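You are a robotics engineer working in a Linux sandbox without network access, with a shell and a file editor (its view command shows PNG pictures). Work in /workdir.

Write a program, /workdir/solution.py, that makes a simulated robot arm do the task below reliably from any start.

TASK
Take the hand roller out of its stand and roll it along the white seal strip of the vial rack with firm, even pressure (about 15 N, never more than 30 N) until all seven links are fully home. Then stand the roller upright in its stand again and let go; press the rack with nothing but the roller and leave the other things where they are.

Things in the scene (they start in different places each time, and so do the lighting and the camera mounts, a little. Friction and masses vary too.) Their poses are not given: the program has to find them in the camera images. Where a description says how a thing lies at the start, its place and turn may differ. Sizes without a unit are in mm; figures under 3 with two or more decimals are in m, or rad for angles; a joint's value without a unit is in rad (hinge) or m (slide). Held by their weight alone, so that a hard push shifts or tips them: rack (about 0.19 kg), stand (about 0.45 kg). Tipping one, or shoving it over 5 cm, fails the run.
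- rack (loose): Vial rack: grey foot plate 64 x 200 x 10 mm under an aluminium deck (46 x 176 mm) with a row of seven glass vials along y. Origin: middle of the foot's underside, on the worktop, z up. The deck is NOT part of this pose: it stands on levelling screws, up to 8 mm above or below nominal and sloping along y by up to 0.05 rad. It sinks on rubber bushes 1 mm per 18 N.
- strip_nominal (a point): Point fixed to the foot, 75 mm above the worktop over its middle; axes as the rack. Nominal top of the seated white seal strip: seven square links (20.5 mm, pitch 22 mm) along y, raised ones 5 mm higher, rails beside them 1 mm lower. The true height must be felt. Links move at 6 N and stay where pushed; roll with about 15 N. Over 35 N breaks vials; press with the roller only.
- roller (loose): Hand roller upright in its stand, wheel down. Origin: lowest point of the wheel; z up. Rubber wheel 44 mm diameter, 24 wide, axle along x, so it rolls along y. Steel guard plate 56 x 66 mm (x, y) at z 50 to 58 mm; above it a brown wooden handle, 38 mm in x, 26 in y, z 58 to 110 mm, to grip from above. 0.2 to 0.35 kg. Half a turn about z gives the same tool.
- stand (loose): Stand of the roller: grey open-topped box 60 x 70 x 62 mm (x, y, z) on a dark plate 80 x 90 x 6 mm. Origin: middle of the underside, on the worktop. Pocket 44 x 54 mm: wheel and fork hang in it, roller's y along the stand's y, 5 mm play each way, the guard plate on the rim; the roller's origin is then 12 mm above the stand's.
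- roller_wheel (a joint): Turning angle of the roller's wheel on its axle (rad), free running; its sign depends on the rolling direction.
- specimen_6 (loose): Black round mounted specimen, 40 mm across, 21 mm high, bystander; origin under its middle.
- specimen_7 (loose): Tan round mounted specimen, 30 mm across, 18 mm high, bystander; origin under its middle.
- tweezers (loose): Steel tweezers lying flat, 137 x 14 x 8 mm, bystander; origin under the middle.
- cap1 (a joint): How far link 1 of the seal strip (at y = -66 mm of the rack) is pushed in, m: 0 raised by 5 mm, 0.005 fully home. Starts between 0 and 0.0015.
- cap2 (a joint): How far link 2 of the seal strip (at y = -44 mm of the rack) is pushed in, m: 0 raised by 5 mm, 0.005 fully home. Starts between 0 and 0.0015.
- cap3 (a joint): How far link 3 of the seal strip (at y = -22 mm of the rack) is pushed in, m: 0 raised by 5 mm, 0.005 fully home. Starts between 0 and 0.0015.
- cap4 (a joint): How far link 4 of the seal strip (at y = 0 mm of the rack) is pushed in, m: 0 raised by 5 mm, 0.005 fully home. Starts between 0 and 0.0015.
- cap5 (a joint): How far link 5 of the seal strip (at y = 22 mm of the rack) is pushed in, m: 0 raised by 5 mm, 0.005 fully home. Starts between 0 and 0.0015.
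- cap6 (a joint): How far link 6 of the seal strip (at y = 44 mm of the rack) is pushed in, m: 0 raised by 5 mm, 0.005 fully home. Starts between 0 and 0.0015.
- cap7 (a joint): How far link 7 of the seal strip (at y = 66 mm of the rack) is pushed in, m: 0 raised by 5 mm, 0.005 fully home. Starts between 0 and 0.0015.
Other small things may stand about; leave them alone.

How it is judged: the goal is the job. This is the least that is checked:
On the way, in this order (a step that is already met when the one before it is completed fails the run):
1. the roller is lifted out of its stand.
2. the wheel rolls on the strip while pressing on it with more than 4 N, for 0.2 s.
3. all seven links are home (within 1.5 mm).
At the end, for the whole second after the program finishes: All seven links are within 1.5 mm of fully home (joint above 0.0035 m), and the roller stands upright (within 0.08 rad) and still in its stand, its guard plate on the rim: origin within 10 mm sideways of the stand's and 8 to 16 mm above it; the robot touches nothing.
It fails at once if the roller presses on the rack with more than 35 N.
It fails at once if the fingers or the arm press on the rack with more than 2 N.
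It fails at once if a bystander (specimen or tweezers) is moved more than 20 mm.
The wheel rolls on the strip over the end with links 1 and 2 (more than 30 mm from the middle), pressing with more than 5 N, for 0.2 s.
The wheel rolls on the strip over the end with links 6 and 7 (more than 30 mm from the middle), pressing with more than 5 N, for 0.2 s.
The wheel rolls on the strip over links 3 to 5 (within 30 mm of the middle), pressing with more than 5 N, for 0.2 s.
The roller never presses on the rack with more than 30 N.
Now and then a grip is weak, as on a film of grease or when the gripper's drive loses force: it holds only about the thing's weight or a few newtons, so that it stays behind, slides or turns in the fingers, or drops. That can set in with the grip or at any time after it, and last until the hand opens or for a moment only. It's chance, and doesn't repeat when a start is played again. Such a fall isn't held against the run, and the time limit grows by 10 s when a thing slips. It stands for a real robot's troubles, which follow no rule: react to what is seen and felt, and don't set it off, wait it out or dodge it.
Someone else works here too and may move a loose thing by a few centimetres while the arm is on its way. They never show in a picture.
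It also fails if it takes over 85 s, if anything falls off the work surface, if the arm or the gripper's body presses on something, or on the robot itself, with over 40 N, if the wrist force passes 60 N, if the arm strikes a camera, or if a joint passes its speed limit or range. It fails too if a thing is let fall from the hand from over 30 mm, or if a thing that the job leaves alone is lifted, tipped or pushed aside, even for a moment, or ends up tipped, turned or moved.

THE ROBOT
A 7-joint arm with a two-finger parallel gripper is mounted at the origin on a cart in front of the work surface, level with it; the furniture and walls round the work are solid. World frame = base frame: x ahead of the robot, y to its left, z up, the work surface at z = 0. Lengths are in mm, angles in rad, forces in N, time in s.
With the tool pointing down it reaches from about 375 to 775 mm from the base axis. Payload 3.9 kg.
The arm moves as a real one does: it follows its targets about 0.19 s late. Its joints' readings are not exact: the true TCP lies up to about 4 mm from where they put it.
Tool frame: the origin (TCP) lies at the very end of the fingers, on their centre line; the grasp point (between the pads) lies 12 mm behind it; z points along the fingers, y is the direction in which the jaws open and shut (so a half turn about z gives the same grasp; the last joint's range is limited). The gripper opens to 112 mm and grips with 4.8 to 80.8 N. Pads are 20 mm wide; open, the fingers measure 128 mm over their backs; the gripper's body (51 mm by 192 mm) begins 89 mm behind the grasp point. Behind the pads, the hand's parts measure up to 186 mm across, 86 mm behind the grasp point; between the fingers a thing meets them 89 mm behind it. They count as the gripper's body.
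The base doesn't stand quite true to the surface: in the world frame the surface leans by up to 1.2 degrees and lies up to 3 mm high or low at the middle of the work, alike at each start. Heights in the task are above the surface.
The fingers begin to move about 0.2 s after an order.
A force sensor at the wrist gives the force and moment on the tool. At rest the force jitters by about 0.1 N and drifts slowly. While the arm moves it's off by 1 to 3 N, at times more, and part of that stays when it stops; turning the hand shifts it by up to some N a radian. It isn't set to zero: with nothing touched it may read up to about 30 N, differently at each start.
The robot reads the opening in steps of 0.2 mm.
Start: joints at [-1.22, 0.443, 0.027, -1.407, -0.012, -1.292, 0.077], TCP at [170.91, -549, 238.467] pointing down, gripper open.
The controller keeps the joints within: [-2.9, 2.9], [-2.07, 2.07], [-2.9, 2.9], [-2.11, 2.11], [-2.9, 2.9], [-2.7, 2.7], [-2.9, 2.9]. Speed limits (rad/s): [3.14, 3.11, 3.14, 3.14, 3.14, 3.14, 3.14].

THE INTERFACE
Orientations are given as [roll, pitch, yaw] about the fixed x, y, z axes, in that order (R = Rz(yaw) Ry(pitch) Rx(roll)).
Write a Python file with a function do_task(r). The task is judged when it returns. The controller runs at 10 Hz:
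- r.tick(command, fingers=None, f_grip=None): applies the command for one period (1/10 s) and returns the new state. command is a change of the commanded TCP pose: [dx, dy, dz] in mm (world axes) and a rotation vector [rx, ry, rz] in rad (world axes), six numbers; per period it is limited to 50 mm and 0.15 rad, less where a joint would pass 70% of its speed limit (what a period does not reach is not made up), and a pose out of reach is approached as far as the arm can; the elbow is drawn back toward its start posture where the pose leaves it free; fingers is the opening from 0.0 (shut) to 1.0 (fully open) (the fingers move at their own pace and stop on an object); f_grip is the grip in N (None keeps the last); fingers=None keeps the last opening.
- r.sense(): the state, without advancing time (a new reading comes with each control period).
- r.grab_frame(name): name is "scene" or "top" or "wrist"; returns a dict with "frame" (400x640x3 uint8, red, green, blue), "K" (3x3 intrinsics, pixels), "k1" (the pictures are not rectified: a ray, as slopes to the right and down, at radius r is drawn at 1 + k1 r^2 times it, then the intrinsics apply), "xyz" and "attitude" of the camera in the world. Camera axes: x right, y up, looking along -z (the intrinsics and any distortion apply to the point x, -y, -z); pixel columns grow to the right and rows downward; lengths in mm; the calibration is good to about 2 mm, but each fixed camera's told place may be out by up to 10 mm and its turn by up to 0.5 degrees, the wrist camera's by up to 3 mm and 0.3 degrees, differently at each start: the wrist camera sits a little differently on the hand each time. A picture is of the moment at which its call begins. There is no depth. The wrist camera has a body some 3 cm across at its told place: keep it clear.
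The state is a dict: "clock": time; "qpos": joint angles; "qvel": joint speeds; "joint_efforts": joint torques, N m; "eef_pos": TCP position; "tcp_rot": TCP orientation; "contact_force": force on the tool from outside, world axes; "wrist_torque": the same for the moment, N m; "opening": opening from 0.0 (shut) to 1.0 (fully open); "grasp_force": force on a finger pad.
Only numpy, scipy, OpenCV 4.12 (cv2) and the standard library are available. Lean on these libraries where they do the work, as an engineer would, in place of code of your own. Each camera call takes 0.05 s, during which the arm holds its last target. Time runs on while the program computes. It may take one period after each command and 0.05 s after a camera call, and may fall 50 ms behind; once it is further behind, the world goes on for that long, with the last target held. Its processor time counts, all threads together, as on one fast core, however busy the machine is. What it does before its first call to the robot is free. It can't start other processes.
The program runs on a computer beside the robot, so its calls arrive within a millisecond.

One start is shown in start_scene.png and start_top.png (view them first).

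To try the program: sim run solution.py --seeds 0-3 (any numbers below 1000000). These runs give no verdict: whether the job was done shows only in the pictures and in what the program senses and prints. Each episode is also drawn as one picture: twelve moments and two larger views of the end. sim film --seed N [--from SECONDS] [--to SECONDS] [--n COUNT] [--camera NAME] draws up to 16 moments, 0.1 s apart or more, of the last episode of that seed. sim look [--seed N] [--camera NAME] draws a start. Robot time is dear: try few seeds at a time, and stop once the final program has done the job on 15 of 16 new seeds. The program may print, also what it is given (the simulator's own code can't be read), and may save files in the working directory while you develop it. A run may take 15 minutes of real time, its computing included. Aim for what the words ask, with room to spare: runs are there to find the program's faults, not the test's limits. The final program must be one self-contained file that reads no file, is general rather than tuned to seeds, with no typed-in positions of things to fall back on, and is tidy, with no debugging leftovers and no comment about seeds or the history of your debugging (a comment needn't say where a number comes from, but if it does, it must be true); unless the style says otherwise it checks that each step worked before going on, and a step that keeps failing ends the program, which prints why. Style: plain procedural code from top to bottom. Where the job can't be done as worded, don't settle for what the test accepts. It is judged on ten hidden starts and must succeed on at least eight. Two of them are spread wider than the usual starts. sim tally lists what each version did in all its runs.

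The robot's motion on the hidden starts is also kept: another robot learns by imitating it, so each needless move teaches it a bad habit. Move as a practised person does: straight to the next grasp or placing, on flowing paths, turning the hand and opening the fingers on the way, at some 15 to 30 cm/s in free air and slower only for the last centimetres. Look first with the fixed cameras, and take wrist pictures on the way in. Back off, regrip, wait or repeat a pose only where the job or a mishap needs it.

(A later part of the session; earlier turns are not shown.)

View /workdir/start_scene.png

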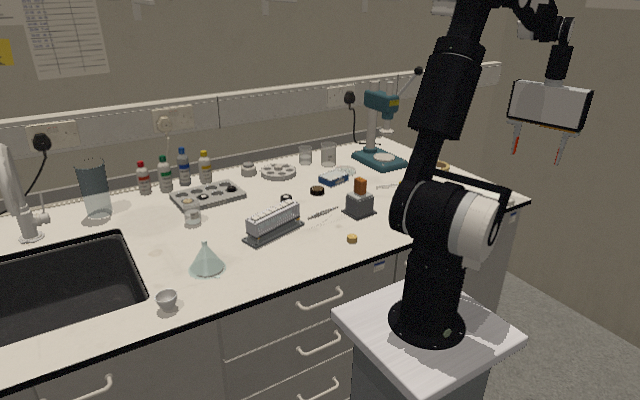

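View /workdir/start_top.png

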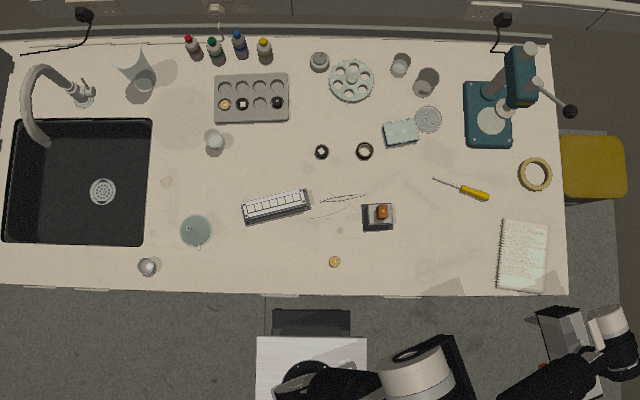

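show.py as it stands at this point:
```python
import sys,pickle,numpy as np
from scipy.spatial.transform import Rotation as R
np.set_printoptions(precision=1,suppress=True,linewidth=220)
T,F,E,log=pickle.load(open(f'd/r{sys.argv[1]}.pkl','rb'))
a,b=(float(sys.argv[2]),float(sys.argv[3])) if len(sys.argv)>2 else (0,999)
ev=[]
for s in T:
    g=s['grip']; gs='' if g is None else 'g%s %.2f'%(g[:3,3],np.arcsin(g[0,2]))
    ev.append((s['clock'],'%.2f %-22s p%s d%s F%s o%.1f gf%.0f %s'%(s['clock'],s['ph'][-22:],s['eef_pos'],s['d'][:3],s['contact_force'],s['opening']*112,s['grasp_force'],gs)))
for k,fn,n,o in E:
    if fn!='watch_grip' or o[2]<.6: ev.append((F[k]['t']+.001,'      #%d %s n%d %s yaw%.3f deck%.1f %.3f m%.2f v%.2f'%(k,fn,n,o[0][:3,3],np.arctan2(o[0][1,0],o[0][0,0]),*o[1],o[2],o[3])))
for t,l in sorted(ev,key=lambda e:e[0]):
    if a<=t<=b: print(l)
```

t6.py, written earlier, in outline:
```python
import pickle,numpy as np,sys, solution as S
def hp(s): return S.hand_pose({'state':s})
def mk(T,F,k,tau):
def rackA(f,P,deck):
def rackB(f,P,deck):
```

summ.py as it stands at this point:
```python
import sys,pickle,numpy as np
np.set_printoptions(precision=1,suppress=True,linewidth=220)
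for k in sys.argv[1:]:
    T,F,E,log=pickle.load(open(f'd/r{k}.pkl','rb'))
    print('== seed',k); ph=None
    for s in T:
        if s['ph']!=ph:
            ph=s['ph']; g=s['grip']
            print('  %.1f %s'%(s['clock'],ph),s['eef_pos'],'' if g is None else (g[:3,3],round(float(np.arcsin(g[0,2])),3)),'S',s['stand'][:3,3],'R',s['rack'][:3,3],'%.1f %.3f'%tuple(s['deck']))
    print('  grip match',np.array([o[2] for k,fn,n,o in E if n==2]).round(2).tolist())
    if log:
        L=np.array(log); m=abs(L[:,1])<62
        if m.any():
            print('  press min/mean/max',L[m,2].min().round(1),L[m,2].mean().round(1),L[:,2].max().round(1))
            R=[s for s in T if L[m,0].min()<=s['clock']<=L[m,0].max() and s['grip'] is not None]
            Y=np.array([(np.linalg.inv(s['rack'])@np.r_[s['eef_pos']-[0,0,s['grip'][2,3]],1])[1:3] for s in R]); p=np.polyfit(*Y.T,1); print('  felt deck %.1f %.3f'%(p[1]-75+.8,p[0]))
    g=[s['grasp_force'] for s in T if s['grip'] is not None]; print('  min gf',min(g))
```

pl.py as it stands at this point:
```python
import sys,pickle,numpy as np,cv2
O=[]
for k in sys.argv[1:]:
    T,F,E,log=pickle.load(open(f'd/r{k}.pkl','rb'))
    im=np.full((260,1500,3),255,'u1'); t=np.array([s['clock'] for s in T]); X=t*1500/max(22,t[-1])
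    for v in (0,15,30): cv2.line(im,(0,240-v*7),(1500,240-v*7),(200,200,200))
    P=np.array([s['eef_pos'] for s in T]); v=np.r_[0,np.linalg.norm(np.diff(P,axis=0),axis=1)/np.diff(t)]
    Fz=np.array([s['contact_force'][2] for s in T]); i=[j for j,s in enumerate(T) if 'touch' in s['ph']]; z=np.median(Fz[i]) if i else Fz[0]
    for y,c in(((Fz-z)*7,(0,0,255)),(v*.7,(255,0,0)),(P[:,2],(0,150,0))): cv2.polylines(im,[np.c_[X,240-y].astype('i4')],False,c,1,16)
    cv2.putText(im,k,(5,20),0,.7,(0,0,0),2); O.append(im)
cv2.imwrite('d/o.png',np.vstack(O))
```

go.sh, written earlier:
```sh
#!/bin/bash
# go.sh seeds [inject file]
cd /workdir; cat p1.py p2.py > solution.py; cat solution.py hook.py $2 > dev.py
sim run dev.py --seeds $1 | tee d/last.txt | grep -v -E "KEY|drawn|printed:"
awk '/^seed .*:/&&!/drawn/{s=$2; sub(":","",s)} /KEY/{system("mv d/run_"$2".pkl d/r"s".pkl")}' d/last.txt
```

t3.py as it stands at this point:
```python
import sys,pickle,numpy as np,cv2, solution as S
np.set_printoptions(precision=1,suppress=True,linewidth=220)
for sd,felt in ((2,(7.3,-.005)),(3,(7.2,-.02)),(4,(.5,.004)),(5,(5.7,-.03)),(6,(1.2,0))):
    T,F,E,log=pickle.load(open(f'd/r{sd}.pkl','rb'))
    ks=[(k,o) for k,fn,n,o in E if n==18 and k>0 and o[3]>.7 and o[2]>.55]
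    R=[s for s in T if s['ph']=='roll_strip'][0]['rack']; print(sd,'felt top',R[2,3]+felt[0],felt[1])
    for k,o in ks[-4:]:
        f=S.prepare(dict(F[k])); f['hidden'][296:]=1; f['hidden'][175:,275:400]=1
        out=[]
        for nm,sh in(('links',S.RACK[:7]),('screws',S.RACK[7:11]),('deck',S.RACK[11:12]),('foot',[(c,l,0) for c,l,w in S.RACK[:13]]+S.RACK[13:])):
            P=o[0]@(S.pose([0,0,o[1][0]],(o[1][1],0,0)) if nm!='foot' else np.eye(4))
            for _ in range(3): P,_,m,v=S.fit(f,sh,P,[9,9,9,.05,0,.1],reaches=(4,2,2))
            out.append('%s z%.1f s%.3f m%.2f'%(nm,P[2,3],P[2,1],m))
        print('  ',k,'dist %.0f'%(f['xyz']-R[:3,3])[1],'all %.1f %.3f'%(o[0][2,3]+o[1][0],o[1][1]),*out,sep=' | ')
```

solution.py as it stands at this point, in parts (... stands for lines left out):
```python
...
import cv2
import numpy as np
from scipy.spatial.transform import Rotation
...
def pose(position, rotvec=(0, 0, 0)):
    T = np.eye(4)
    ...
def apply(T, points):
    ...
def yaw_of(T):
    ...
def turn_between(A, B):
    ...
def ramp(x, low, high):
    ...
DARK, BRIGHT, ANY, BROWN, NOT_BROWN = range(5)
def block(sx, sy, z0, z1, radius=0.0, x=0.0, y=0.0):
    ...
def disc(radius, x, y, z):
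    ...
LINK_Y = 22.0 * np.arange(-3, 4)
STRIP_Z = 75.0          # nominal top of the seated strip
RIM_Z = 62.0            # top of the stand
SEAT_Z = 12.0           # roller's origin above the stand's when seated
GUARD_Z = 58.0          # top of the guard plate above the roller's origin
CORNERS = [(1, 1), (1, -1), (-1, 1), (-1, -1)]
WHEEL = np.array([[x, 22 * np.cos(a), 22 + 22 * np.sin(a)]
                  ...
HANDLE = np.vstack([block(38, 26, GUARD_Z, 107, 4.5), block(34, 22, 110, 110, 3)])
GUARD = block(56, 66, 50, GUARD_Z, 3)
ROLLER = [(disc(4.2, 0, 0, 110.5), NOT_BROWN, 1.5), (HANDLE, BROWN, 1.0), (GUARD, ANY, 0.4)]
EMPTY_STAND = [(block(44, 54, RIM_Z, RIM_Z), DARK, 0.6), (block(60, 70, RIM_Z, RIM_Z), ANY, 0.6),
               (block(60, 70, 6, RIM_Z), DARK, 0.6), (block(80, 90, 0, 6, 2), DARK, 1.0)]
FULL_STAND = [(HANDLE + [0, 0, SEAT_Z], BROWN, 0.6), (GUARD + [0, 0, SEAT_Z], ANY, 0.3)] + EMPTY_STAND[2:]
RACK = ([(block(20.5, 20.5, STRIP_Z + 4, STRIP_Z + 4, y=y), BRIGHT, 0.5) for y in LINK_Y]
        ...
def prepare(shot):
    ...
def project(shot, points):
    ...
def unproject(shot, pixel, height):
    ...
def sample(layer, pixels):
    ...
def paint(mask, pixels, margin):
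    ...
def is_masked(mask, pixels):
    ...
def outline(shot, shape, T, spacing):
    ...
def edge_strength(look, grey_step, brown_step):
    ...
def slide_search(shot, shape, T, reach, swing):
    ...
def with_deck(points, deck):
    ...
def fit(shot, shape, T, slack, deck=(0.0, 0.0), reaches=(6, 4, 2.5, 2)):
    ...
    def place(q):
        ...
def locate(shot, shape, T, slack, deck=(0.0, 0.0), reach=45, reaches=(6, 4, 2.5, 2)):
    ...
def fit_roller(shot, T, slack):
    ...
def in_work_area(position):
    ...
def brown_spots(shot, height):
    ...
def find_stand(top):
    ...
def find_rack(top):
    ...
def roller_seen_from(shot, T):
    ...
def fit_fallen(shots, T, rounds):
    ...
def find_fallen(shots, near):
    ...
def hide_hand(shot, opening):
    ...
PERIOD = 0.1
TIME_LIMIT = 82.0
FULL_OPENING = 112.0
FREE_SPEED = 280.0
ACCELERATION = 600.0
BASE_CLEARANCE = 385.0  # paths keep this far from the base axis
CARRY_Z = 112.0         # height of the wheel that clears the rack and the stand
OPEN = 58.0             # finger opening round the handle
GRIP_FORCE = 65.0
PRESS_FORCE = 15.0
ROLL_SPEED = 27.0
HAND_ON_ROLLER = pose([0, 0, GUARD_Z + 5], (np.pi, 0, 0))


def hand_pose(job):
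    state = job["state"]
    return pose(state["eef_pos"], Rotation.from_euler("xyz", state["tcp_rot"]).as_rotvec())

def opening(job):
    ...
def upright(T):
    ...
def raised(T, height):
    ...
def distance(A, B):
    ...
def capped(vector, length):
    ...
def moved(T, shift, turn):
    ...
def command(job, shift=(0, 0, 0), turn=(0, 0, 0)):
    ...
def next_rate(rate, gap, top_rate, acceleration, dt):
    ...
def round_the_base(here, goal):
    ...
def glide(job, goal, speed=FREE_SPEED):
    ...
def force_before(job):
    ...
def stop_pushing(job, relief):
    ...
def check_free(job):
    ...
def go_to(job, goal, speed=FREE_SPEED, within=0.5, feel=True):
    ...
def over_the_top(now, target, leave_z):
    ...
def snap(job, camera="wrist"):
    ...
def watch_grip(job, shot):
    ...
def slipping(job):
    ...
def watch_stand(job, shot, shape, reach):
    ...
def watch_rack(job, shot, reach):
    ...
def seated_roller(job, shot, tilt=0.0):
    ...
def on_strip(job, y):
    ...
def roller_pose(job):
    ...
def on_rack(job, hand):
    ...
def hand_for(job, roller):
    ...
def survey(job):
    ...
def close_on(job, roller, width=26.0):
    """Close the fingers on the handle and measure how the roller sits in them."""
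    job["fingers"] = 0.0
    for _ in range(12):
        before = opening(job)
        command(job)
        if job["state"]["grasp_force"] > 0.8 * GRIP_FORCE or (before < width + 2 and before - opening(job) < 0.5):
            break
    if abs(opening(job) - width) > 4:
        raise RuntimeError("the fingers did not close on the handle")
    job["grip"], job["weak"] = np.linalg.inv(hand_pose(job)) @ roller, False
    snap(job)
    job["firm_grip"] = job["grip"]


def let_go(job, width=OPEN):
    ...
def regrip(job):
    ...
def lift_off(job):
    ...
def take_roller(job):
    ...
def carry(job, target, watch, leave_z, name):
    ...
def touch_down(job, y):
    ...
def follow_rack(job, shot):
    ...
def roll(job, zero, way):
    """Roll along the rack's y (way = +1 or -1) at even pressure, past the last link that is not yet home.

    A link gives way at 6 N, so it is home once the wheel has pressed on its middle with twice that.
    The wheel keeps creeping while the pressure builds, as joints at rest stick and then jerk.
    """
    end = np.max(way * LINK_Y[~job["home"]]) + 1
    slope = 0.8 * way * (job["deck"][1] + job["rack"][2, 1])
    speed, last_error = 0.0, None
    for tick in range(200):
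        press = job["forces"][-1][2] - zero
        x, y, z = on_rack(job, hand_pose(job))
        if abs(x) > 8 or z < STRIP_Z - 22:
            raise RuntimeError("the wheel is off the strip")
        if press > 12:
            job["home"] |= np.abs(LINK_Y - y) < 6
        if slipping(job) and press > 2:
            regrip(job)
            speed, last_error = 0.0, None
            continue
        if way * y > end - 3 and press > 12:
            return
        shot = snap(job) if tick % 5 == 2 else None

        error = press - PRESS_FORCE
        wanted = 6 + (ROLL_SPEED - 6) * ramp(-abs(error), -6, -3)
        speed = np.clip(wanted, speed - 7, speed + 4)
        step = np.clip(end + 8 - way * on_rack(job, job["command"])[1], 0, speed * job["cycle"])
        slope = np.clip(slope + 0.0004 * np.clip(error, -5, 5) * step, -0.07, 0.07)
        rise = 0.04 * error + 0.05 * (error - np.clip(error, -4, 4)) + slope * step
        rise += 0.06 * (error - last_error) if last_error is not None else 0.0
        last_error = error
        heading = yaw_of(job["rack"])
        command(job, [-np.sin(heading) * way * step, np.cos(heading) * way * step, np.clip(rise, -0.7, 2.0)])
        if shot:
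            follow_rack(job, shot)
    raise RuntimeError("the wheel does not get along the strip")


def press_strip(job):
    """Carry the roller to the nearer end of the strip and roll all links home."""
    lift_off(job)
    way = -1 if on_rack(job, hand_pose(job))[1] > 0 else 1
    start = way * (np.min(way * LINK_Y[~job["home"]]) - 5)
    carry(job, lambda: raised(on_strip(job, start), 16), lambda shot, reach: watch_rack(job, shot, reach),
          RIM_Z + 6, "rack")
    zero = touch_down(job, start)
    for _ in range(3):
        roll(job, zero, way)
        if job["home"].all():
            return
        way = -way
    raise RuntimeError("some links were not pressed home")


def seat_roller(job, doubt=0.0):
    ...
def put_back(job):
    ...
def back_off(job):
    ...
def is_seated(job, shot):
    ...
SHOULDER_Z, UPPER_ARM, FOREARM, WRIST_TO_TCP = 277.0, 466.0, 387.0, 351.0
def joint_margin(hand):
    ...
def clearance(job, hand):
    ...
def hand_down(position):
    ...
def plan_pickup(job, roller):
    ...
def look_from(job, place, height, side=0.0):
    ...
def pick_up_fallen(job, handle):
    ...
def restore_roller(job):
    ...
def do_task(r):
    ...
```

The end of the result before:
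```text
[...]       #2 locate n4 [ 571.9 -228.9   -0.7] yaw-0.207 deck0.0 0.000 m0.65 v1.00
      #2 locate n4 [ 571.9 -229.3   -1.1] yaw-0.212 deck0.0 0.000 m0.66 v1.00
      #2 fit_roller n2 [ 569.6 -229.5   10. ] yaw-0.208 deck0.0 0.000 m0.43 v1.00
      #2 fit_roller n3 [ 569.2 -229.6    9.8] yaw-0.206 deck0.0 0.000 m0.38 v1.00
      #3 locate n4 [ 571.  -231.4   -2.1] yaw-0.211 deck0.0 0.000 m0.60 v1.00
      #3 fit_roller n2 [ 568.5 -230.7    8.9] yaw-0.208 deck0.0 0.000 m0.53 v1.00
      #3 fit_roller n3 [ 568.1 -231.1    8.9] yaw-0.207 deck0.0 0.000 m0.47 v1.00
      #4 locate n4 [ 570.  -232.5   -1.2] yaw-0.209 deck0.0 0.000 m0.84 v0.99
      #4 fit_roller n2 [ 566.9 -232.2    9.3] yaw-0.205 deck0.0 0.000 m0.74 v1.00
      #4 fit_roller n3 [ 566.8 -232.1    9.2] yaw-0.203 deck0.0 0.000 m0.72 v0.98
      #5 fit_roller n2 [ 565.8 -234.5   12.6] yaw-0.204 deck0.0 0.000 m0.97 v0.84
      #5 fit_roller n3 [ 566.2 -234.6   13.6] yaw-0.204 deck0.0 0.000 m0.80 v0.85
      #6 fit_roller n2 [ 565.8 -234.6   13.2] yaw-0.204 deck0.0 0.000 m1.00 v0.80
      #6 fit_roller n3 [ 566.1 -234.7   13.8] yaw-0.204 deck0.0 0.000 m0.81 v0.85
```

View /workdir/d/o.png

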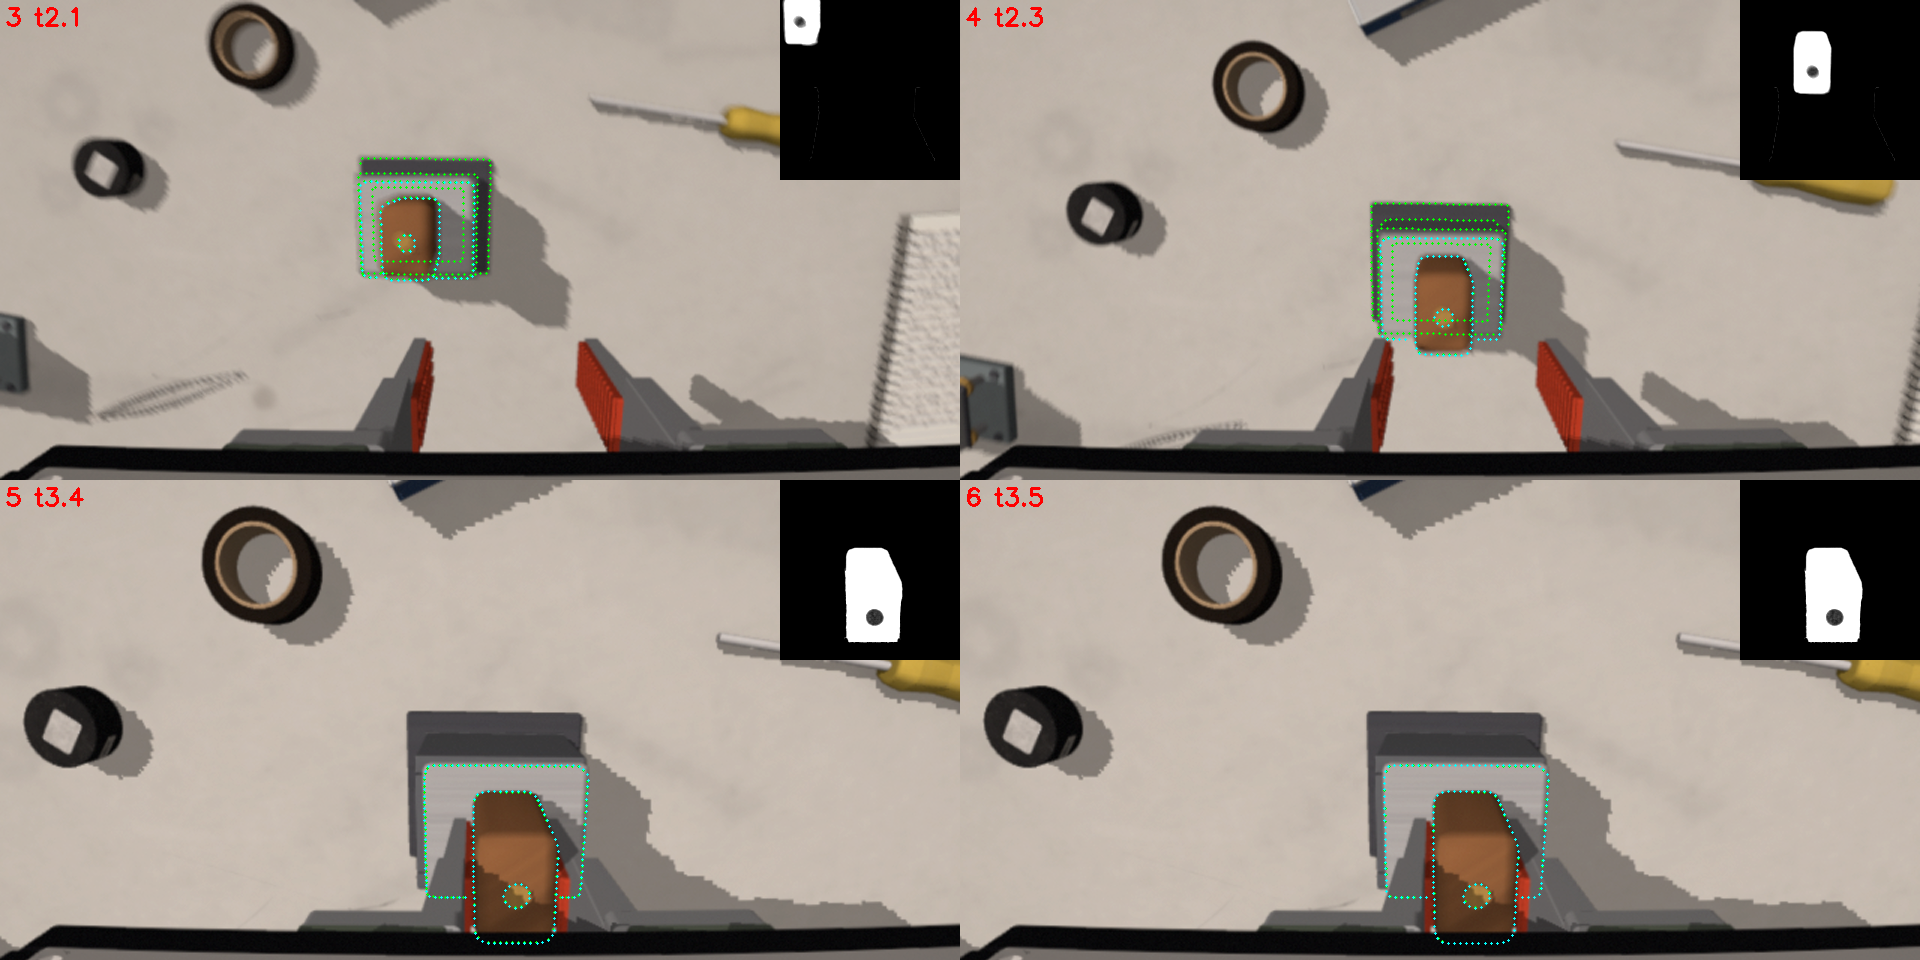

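```bash
cd /workdir; python3 show.py 11 3.2 5.3 | cut -c1-150| sed 's/  */ /g'; cat > t8.py <<'E'
from t6 import *
for sd in (2,3,4,5,6,8,9,10,11,12,13):
    T,F,E,log=pickle.load(open(f'd/r{sd}.pkl','rb'))
    t1=[s for s in T if s['grip'] is not None][0]
    ks={k:o for k,f_,n,o in E if n==4 and k>0 and F[k]['t']<t1['clock']-.3 and o[2]>.38}
    BARE=[(c,l,0) for c,l,w in S.FULL_STAND[:2]]+S.FULL_STAND[2:]
    out=[];z=0
    for k,o in ks.items():
        f,s=mk(T,F,k,0); P=o[0].copy();P[2,3]=z
        P,_,m,v=S.fit(f,BARE,P,[5,5,3,0,0,.1],reaches=(6,4,2.5,2,2)); z=P[2,3]; out.append('%.1f(%.2f)'%(z,m))
    print(sd,*out,'| full %.1f empty %.1f inhand %.1f'%(t1['stand'][2,3],[s for s in T if s['grip'] is not None][-1]['stand'][2,3],t1['eef_pos'][2]-t1['grip'][2,3]-12))
E
python3 t8.py
```

```text
3.28 take_roller/close_on p[ 568. -233.1 76.7] d[0. 0. 0.] F[-4.2 8.4 22. ] o26.0 gf16 
3.38 take_roller/close_on p[ 568. -233.1 76.7] d[0. 0. 0.] F[-4.5 6. 20.4] o25.8 gf25 
 #5 fit_roller n2 [ 565.8 -234.5 12.6] yaw-0.204 deck0.0 0.000 m0.97 v0.84
 #5 fit_roller n3 [ 566.2 -234.6 13.6] yaw-0.204 deck0.0 0.000 m0.80 v0.85
3.53 press_strip/lift_off p[ 568. -233.1 76.8] d[0. 0. 8.2] F[-3.9 4.8 14.1] o26.0 gf19 g[-1.9 1.4 63.1] 0.00
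 #6 fit_roller n2 [ 565.8 -234.6 13.2] yaw-0.204 deck0.0 0.000 m1.00 v0.80
 #6 fit_roller n3 [ 566.1 -234.7 13.8] yaw-0.204 deck0.0 0.000 m0.81 v0.85
3.68 press_strip/lift_off p[ 566.8 -232.8 77. ] d[ 0. 0. -1.6] F[-4.7 3.8 -5.6] o25.8 gf21 g[-1.9 1.4 63.1] 0.00
 #7 fit_roller n2 [ 565.3 -234.2 13.1] yaw-0.205 deck0.0 0.000 m1.00 v0.80
 #7 fit_roller n3 [ 565.5 -234.2 13.6] yaw-0.205 deck0.0 0.000 m0.79 v0.86
3.83 press_strip/lift_off p[ 566. -232.4 78.1] d[ 0. 0. -0.7] F[-4. 3.6 -6.8] o25.6 gf65 g[-1.9 1.4 63.1] 0.00
 #8 fit_roller n2 [ 564.2 -233.8 12.8] yaw-0.206 deck0.0 0.000 m1.00 v0.80
 #8 fit_roller n3 [ 564.6 -233.8 13.4] yaw-0.206 deck0.0 0.000 m0.77 v0.87
3.98 press_strip/lift_off p[ 566.7 -232.7 79.2] d[ 0. 0. -0.] F[-4.3 3.8 -6.2] o25.6 gf65 g[-1.2 1.5 64.7] -0.01
4.08 ff/regrip/stop_pushing p[ 566.8 -232.6 79.2] d[-0.1 -0.5 1. ] F[-4.6 3.6 -6.6] o25.6 gf65 g[-1.2 1.5 64.7] -0.01
4.18 lift_off/regrip/let_go p[ 566.7 -232.7 79.2] d[0. 0. 0.] F[-4.7 3.6 -6.6] o25.6 gf65 
4.28 lift_off/regrip/let_go p[ 566.7 -233. 79.5] d[0. 0. 0.] F[-4.5 3.5 -6.6] o25.6 gf65 
4.38 lift_off/regrip/let_go p[ 566.9 -233.3 80.1] d[0. 0. 0.] F[-4.4 3.3 -3.7] o31.5 gf0 
4.48 lift_off/regrip/let_go p[ 566.9 -233.2 80.2] d[0. 0. 0.] F[-4.4 3.7 -3.7] o32.9 gf0 
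4.58 _strip/lift_off/regrip p[ 566.8 -233.1 80. ] d[-1.3 -1.4 -1.7] F[-4.4 3.4 -3.9] o32.9 gf0 
4.68 ft_off/regrip/close_on p[ 565.9 -233.5 79.4] d[0. 0. 0.] F[-4.3 3.5 -4.1] o32.9 gf0 
4.78 ft_off/regrip/close_on p[ 564.8 -234.1 78.8] d[0. 0. 0.] F[-4.3 3.6 -4.1] o32.9 gf0 
4.88 ft_off/regrip/close_on p[ 564.3 -234. 78.4] d[0. 0. 0.] F[-4.8 1.8 -0.4] o25.8 gf61 
 #9 fit_roller n2 [ 564.3 -235.4 13.5] yaw-0.209 deck0.0 0.000 m0.99 v0.83
 #9 fit_roller n3 [ 564.5 -235.5 13.8] yaw-0.209 deck0.0 0.000 m0.79 v0.88
5.03 press_strip/lift_off p[ 564.3 -234. 78.4] d[0. 0. 8.2] F[-4.4 3.6 -6.3] o25.6 gf65 g[ 0.7 1.4 64.6] -0.01
5.13 press_strip/lift_off p[ 565.6 -234.2 79.4] d[0. 0. 5.5] F[-4.1 3.6 -6.5] o25.6 gf65 g[ 0.7 1.4 64.6] -0.01
5.23 press_strip/lift_off p[ 564.7 -233.9 81.9] d[0. 0. 5.5] F[-4.6 3.9 -7.3] o25.6 gf65 g[ 0.7 1.4 64.6] -0.01
2 1.0(0.74) 2.5(0.81) 2.9(0.82) 2.4(0.69) 2.7(0.78) | full 3.1 empty 3.1 inhand 1.6
3 2.2(0.87) 2.6(0.88) 2.8(0.76) 3.6(0.70) 3.6(0.78) | full 2.9 empty 4.7 inhand 2.0
4 -0.1(0.85) 0.3(0.81) 1.7(0.94) 2.2(0.96) 2.4(0.91) | full 4.7 empty 2.8 inhand -1.2
5 -0.3(0.73) -0.5(0.70) -1.1(0.81) -1.3(0.93) -0.5(0.91) -0.5(0.83) | full -0.3 empty -0.4 inhand -3.6
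6 0.1(0.79) 1.4(0.84) 3.9(0.97) 4.6(0.96) 5.0(0.98) | full 4.9 empty 6.7 inhand 3.2
8 0.9(0.79) 1.4(0.81) 1.0(0.77) 1.1(0.87) | full 0.6 empty 2.0 inhand 0.1
9 0.4(0.73) 2.9(0.86) 3.4(0.96) 4.3(0.98) | full 3.7 empty 4.7 inhand 2.0
10 -0.3(0.68) -0.8(0.69) -0.3(0.76) -0.2(0.73) | full -0.6 empty -0.3 inhand -0.8
11 0.7(0.87) -0.9(0.82) -1.6(0.83) -0.9(0.91) | full -1.2 empty 4.6 inhand 1.6
12 -0.2(0.90) -0.6(0.92) -0.0(0.87) 0.9(0.95) 1.1(0.98) | full 0.9 empty 0.9 inhand -1.3
13 1.8(0.78) 2.8(0.68) 3.2(0.74) 4.4(0.77) | full 3.4 empty 4.8 inhand 2.9
```

```bash
cd /workdir; python3 - <<'E'
s=open('p2.py').read()
def rep(a,b):
    global s
    assert a in s,a
    s=s.replace(a,b)
rep("GUARD_Z + 5]","GUARD_Z + 9]")
rep('''    job["fingers"] = 0.0
    for _ in range(12):
        before = opening(job)
        command(job)
''','''    job["fingers"] = 0.0
    free = force_before(job)[2]
    for _ in range(12):
        before = opening(job)
        resting_on_tips = job["forces"][-1][2] - free > 8 and before > width + 2
        command(job, [0, 0, 3.0 if resting_on_tips else 0.0])
''')
rep('''    speed, last_error = 0.0, None
    for tick in range(200):''','''    speed, last_error, shoulder = 0.0, None, job["state"]["qpos"][1]
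    for tick in range(200):''')
rep('''        last_error = error
''','''        if abs(job["state"]["qpos"][1] - shoulder) < 1.5e-4 and abs(error) > 2:
            # The shoulder sticks while the hand is between 2.5 mm below and 1.5 mm above its command.
            sag = (job["command"] - hand_pose(job))[2, 3]
            rise += np.clip(0.2 * error, -np.clip(1.5 + sag, 0, 0.8), np.clip(2.5 - sag, 0, 0.8))
        last_error, shoulder = error, job["state"]["qpos"][1]
''')
rep("speed - 7, speed + 4)","speed - 5, speed + 3)")
rep('''    """Carry the roller to the nearer end of the strip and roll all links home."""
    lift_off(job)
    way = -1 if on_rack(job, hand_pose(job))[1] > 0 else 1
''','''    """Carry the roller to the strip and roll all links home.

    It rolls away from the base, so that the shoulder keeps turning the way it did coming down.
    """
    lift_off(job)
    way = 1 if job["rack"][:2, 1] @ job["rack"][:2, 3] > 0 else -1
''')
open('p2.py','w').write(s)
E
./go.sh 9-16; python3 summ.py 9 10 11 12 13 14 15 16 | grep -E "seed|press |felt|regrip"; python3 pl.py 9 10 11 12 13 14 15 16
```

View /workdir/d/o.png

```text
seed 9: ran (20.22 s, 0.12 s of it while the program computed)
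  peaks (forces smoothed over 0.04 s; joint_speed as a share of its limit): {'wrist_N': 32.28, 'joint_speed': 0.19}; upsets: ['rack was moved 22 mm at 5.4 s']
    done: all links pressed home, roller back in its stand
seed 10: ran (22.08 s, 0.13 s of it while the program computed)
  peaks (forces smoothed over 0.04 s; joint_speed as a share of its limit): {'wrist_N': 19.18, 'joint_speed': 0.26}
    done: all links pressed home, roller back in its stand
seed 11: ran (20.82 s, 0.12 s of it while the program computed)
  peaks (forces smoothed over 0.04 s; joint_speed as a share of its limit): {'wrist_N': 16.75, 'joint_speed': 0.24}
    done: all links pressed home, roller back in its stand
seed 12: ran (21.68 s, 0.13 s of it while the program computed)
  peaks (forces smoothed over 0.04 s; joint_speed as a share of its limit): {'wrist_N': 22.27, 'joint_speed': 0.26}
    done: all links pressed home, roller back in its stand
seed 13: ran (22.42 s, 0.12 s of it while the program computed)
  peaks (forces smoothed over 0.04 s; joint_speed as a share of its limit): {'wrist_N': 17.61, 'joint_speed': 0.21}; upsets: ['rack was moved 32 mm at 1.7 s']
    done: all links pressed home, roller back in its stand
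seed 14: ran (24.31 s, 0.11 s of it while the program computed)
  peaks (forces smoothed over 0.04 s; joint_speed as a share of its limit): {'wrist_N': 16.35, 'joint_speed': 0.24}
    at 9.8 s: the grip is weak or slipping, gripping again
    done: all links pressed home, roller back in its stand
seed 15: ran (29.25 s, 0.05 s of it while the program computed)
  peaks (forces smoothed over 0.04 s; joint_speed as a share of its limit): {'wrist_N': 23.2, 'joint_speed': 0.35}
    at 6.4 s: the grip is weak or slipping, gripping again
    at 9.3 s: the grip is weak or slipping, gripping again
    done: all links pressed home, roller back in its stand
seed 16: ran (24.02 s, 0.23 s of it while the program computed)
  peaks (forces smoothed over 0.04 s; joint_speed as a share of its limit): {'wrist_N': 20.08, 'joint_speed': 0.21}; upsets: ['rack was moved 20 mm at 1.5 s']
    at 11.6 s: the grip is weak or slipping, gripping again
    done: all links pressed home, roller back in its stand
8 run
== seed 9
  press min/mean/max 13.5 15.4 17.9
  felt deck -0.8 -0.043
== seed 10
  press min/mean/max 12.8 15.1 21.1
  felt deck 3.3 -0.011
== seed 11
  press min/mean/max 12.4 14.7 18.7
  felt deck 2.7 -0.020
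== seed 12
  press min/mean/max 10.0 14.6 19.7
  felt deck 6.9 0.008
== seed 13
  press min/mean/max 11.0 15.3 20.5
  felt deck 2.8 -0.034
== seed 14
  9.9 press_strip/roll/regrip/stop_pushing [ 429.6 -211.3  140.8] (array([-1.2,  1. , 77.7]), 0.026) S [619.5 190.4   5.8] R [ 453.7 -279.4    0.3] -7.2 -0.045
  10.0 press_strip/roll/regrip/let_go [ 429.5 -211.4  140.7]  S [619.5 190.4   5.8] R [ 453.7 -279.4    0.3] -7.2 -0.045
  10.4 press_strip/roll/regrip [ 428.4 -211.2  140.7]  S [619.5 190.4   5.8] R [ 453.7 -279.4    0.3] -7.2 -0.045
  10.7 press_strip/roll/regrip/close_on [ 430.2 -212.1  132.9]  S [619.5 190.4   5.8] R [ 453.7 -279.4    0.3] -7.2 -0.045
  press min/mean/max 13.3 15.4 17.8
  felt deck -8.4 -0.042
== seed 15
  6.5 press_strip/roll/regrip/stop_pushing [596.1  15.8 147.4] (array([ 2.7, -2.4, 61.3]), -0.005) S [ 479.9 -239.2   -4. ] R [625.8  83.2   1.6] 5.1 0.004
  6.6 press_strip/roll/regrip/let_go [595.7  15.7 147.2]  S [ 479.9 -239.2   -4. ] R [625.8  83.2   1.6] 5.1 0.004
  7.0 press_strip/roll/regrip [595.8  15.5 148.1]  S [ 479.9 -239.2   -4. ] R [625.8  83.2   1.6] 5.1 0.004
  7.2 press_strip/roll/regrip/close_on [598.1  16.3 151.5]  S [ 479.9 -239.2   -4. ] R [625.8  83.2   1.6] 5.1 0.004
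  9.4 press_strip/roll/regrip/stop_pushing [603.5  26.8 145.3] (array([-2.7, -2.1, 60.9]), 0.005) S [ 479.9 -239.2   -4. ] R [625.8  83.2   1.6] 5.1 0.004
  9.6 press_strip/roll/regrip/let_go [603.7  27.  145.5]  S [ 479.9 -239.2   -4. ] R [625.8  83.2   1.6] 5.1 0.004
  9.9 press_strip/roll/regrip [603.8  26.4 145.9]  S [ 479.9 -239.2   -4. ] R [625.8  83.2   1.6] 5.1 0.004
  10.2 press_strip/roll/regrip/close_on [601.7  28.1 146.7]  S [ 479.9 -239.2   -4. ] R [625.8  83.2   1.6] 5.1 0.004
  press min/mean/max -0.4 13.1 26.0
  felt deck 5.1 -0.036
== seed 16
  11.7 press_strip/roll/regrip/stop_pushing [ 430.2 -180.9  137.5] (array([ 2.9,  0.3, 62.1]), -0.015) S [625.2 170.2   3.6] R [ 435.5 -205.5   -0.1] -1.2 0.008
  11.8 press_strip/roll/regrip/let_go [ 430.2 -181.2  137.6]  S [625.2 170.2   3.6] R [ 435.5 -205.5   -0.1] -1.2 0.008
  12.2 press_strip/roll/regrip [ 429.9 -181.4  137.5]  S [625.2 170.2   3.6] R [ 435.5 -205.5   -0.1] -1.2 0.008
  12.4 press_strip/roll/regrip/close_on [ 431.  -181.5  139.8]  S [625.2 170.2   3.6] R [ 435.5 -205.5   -0.1] -1.2 0.008
  press min/mean/max -0.2 11.7 22.0
  felt deck -0.9 0.022
```

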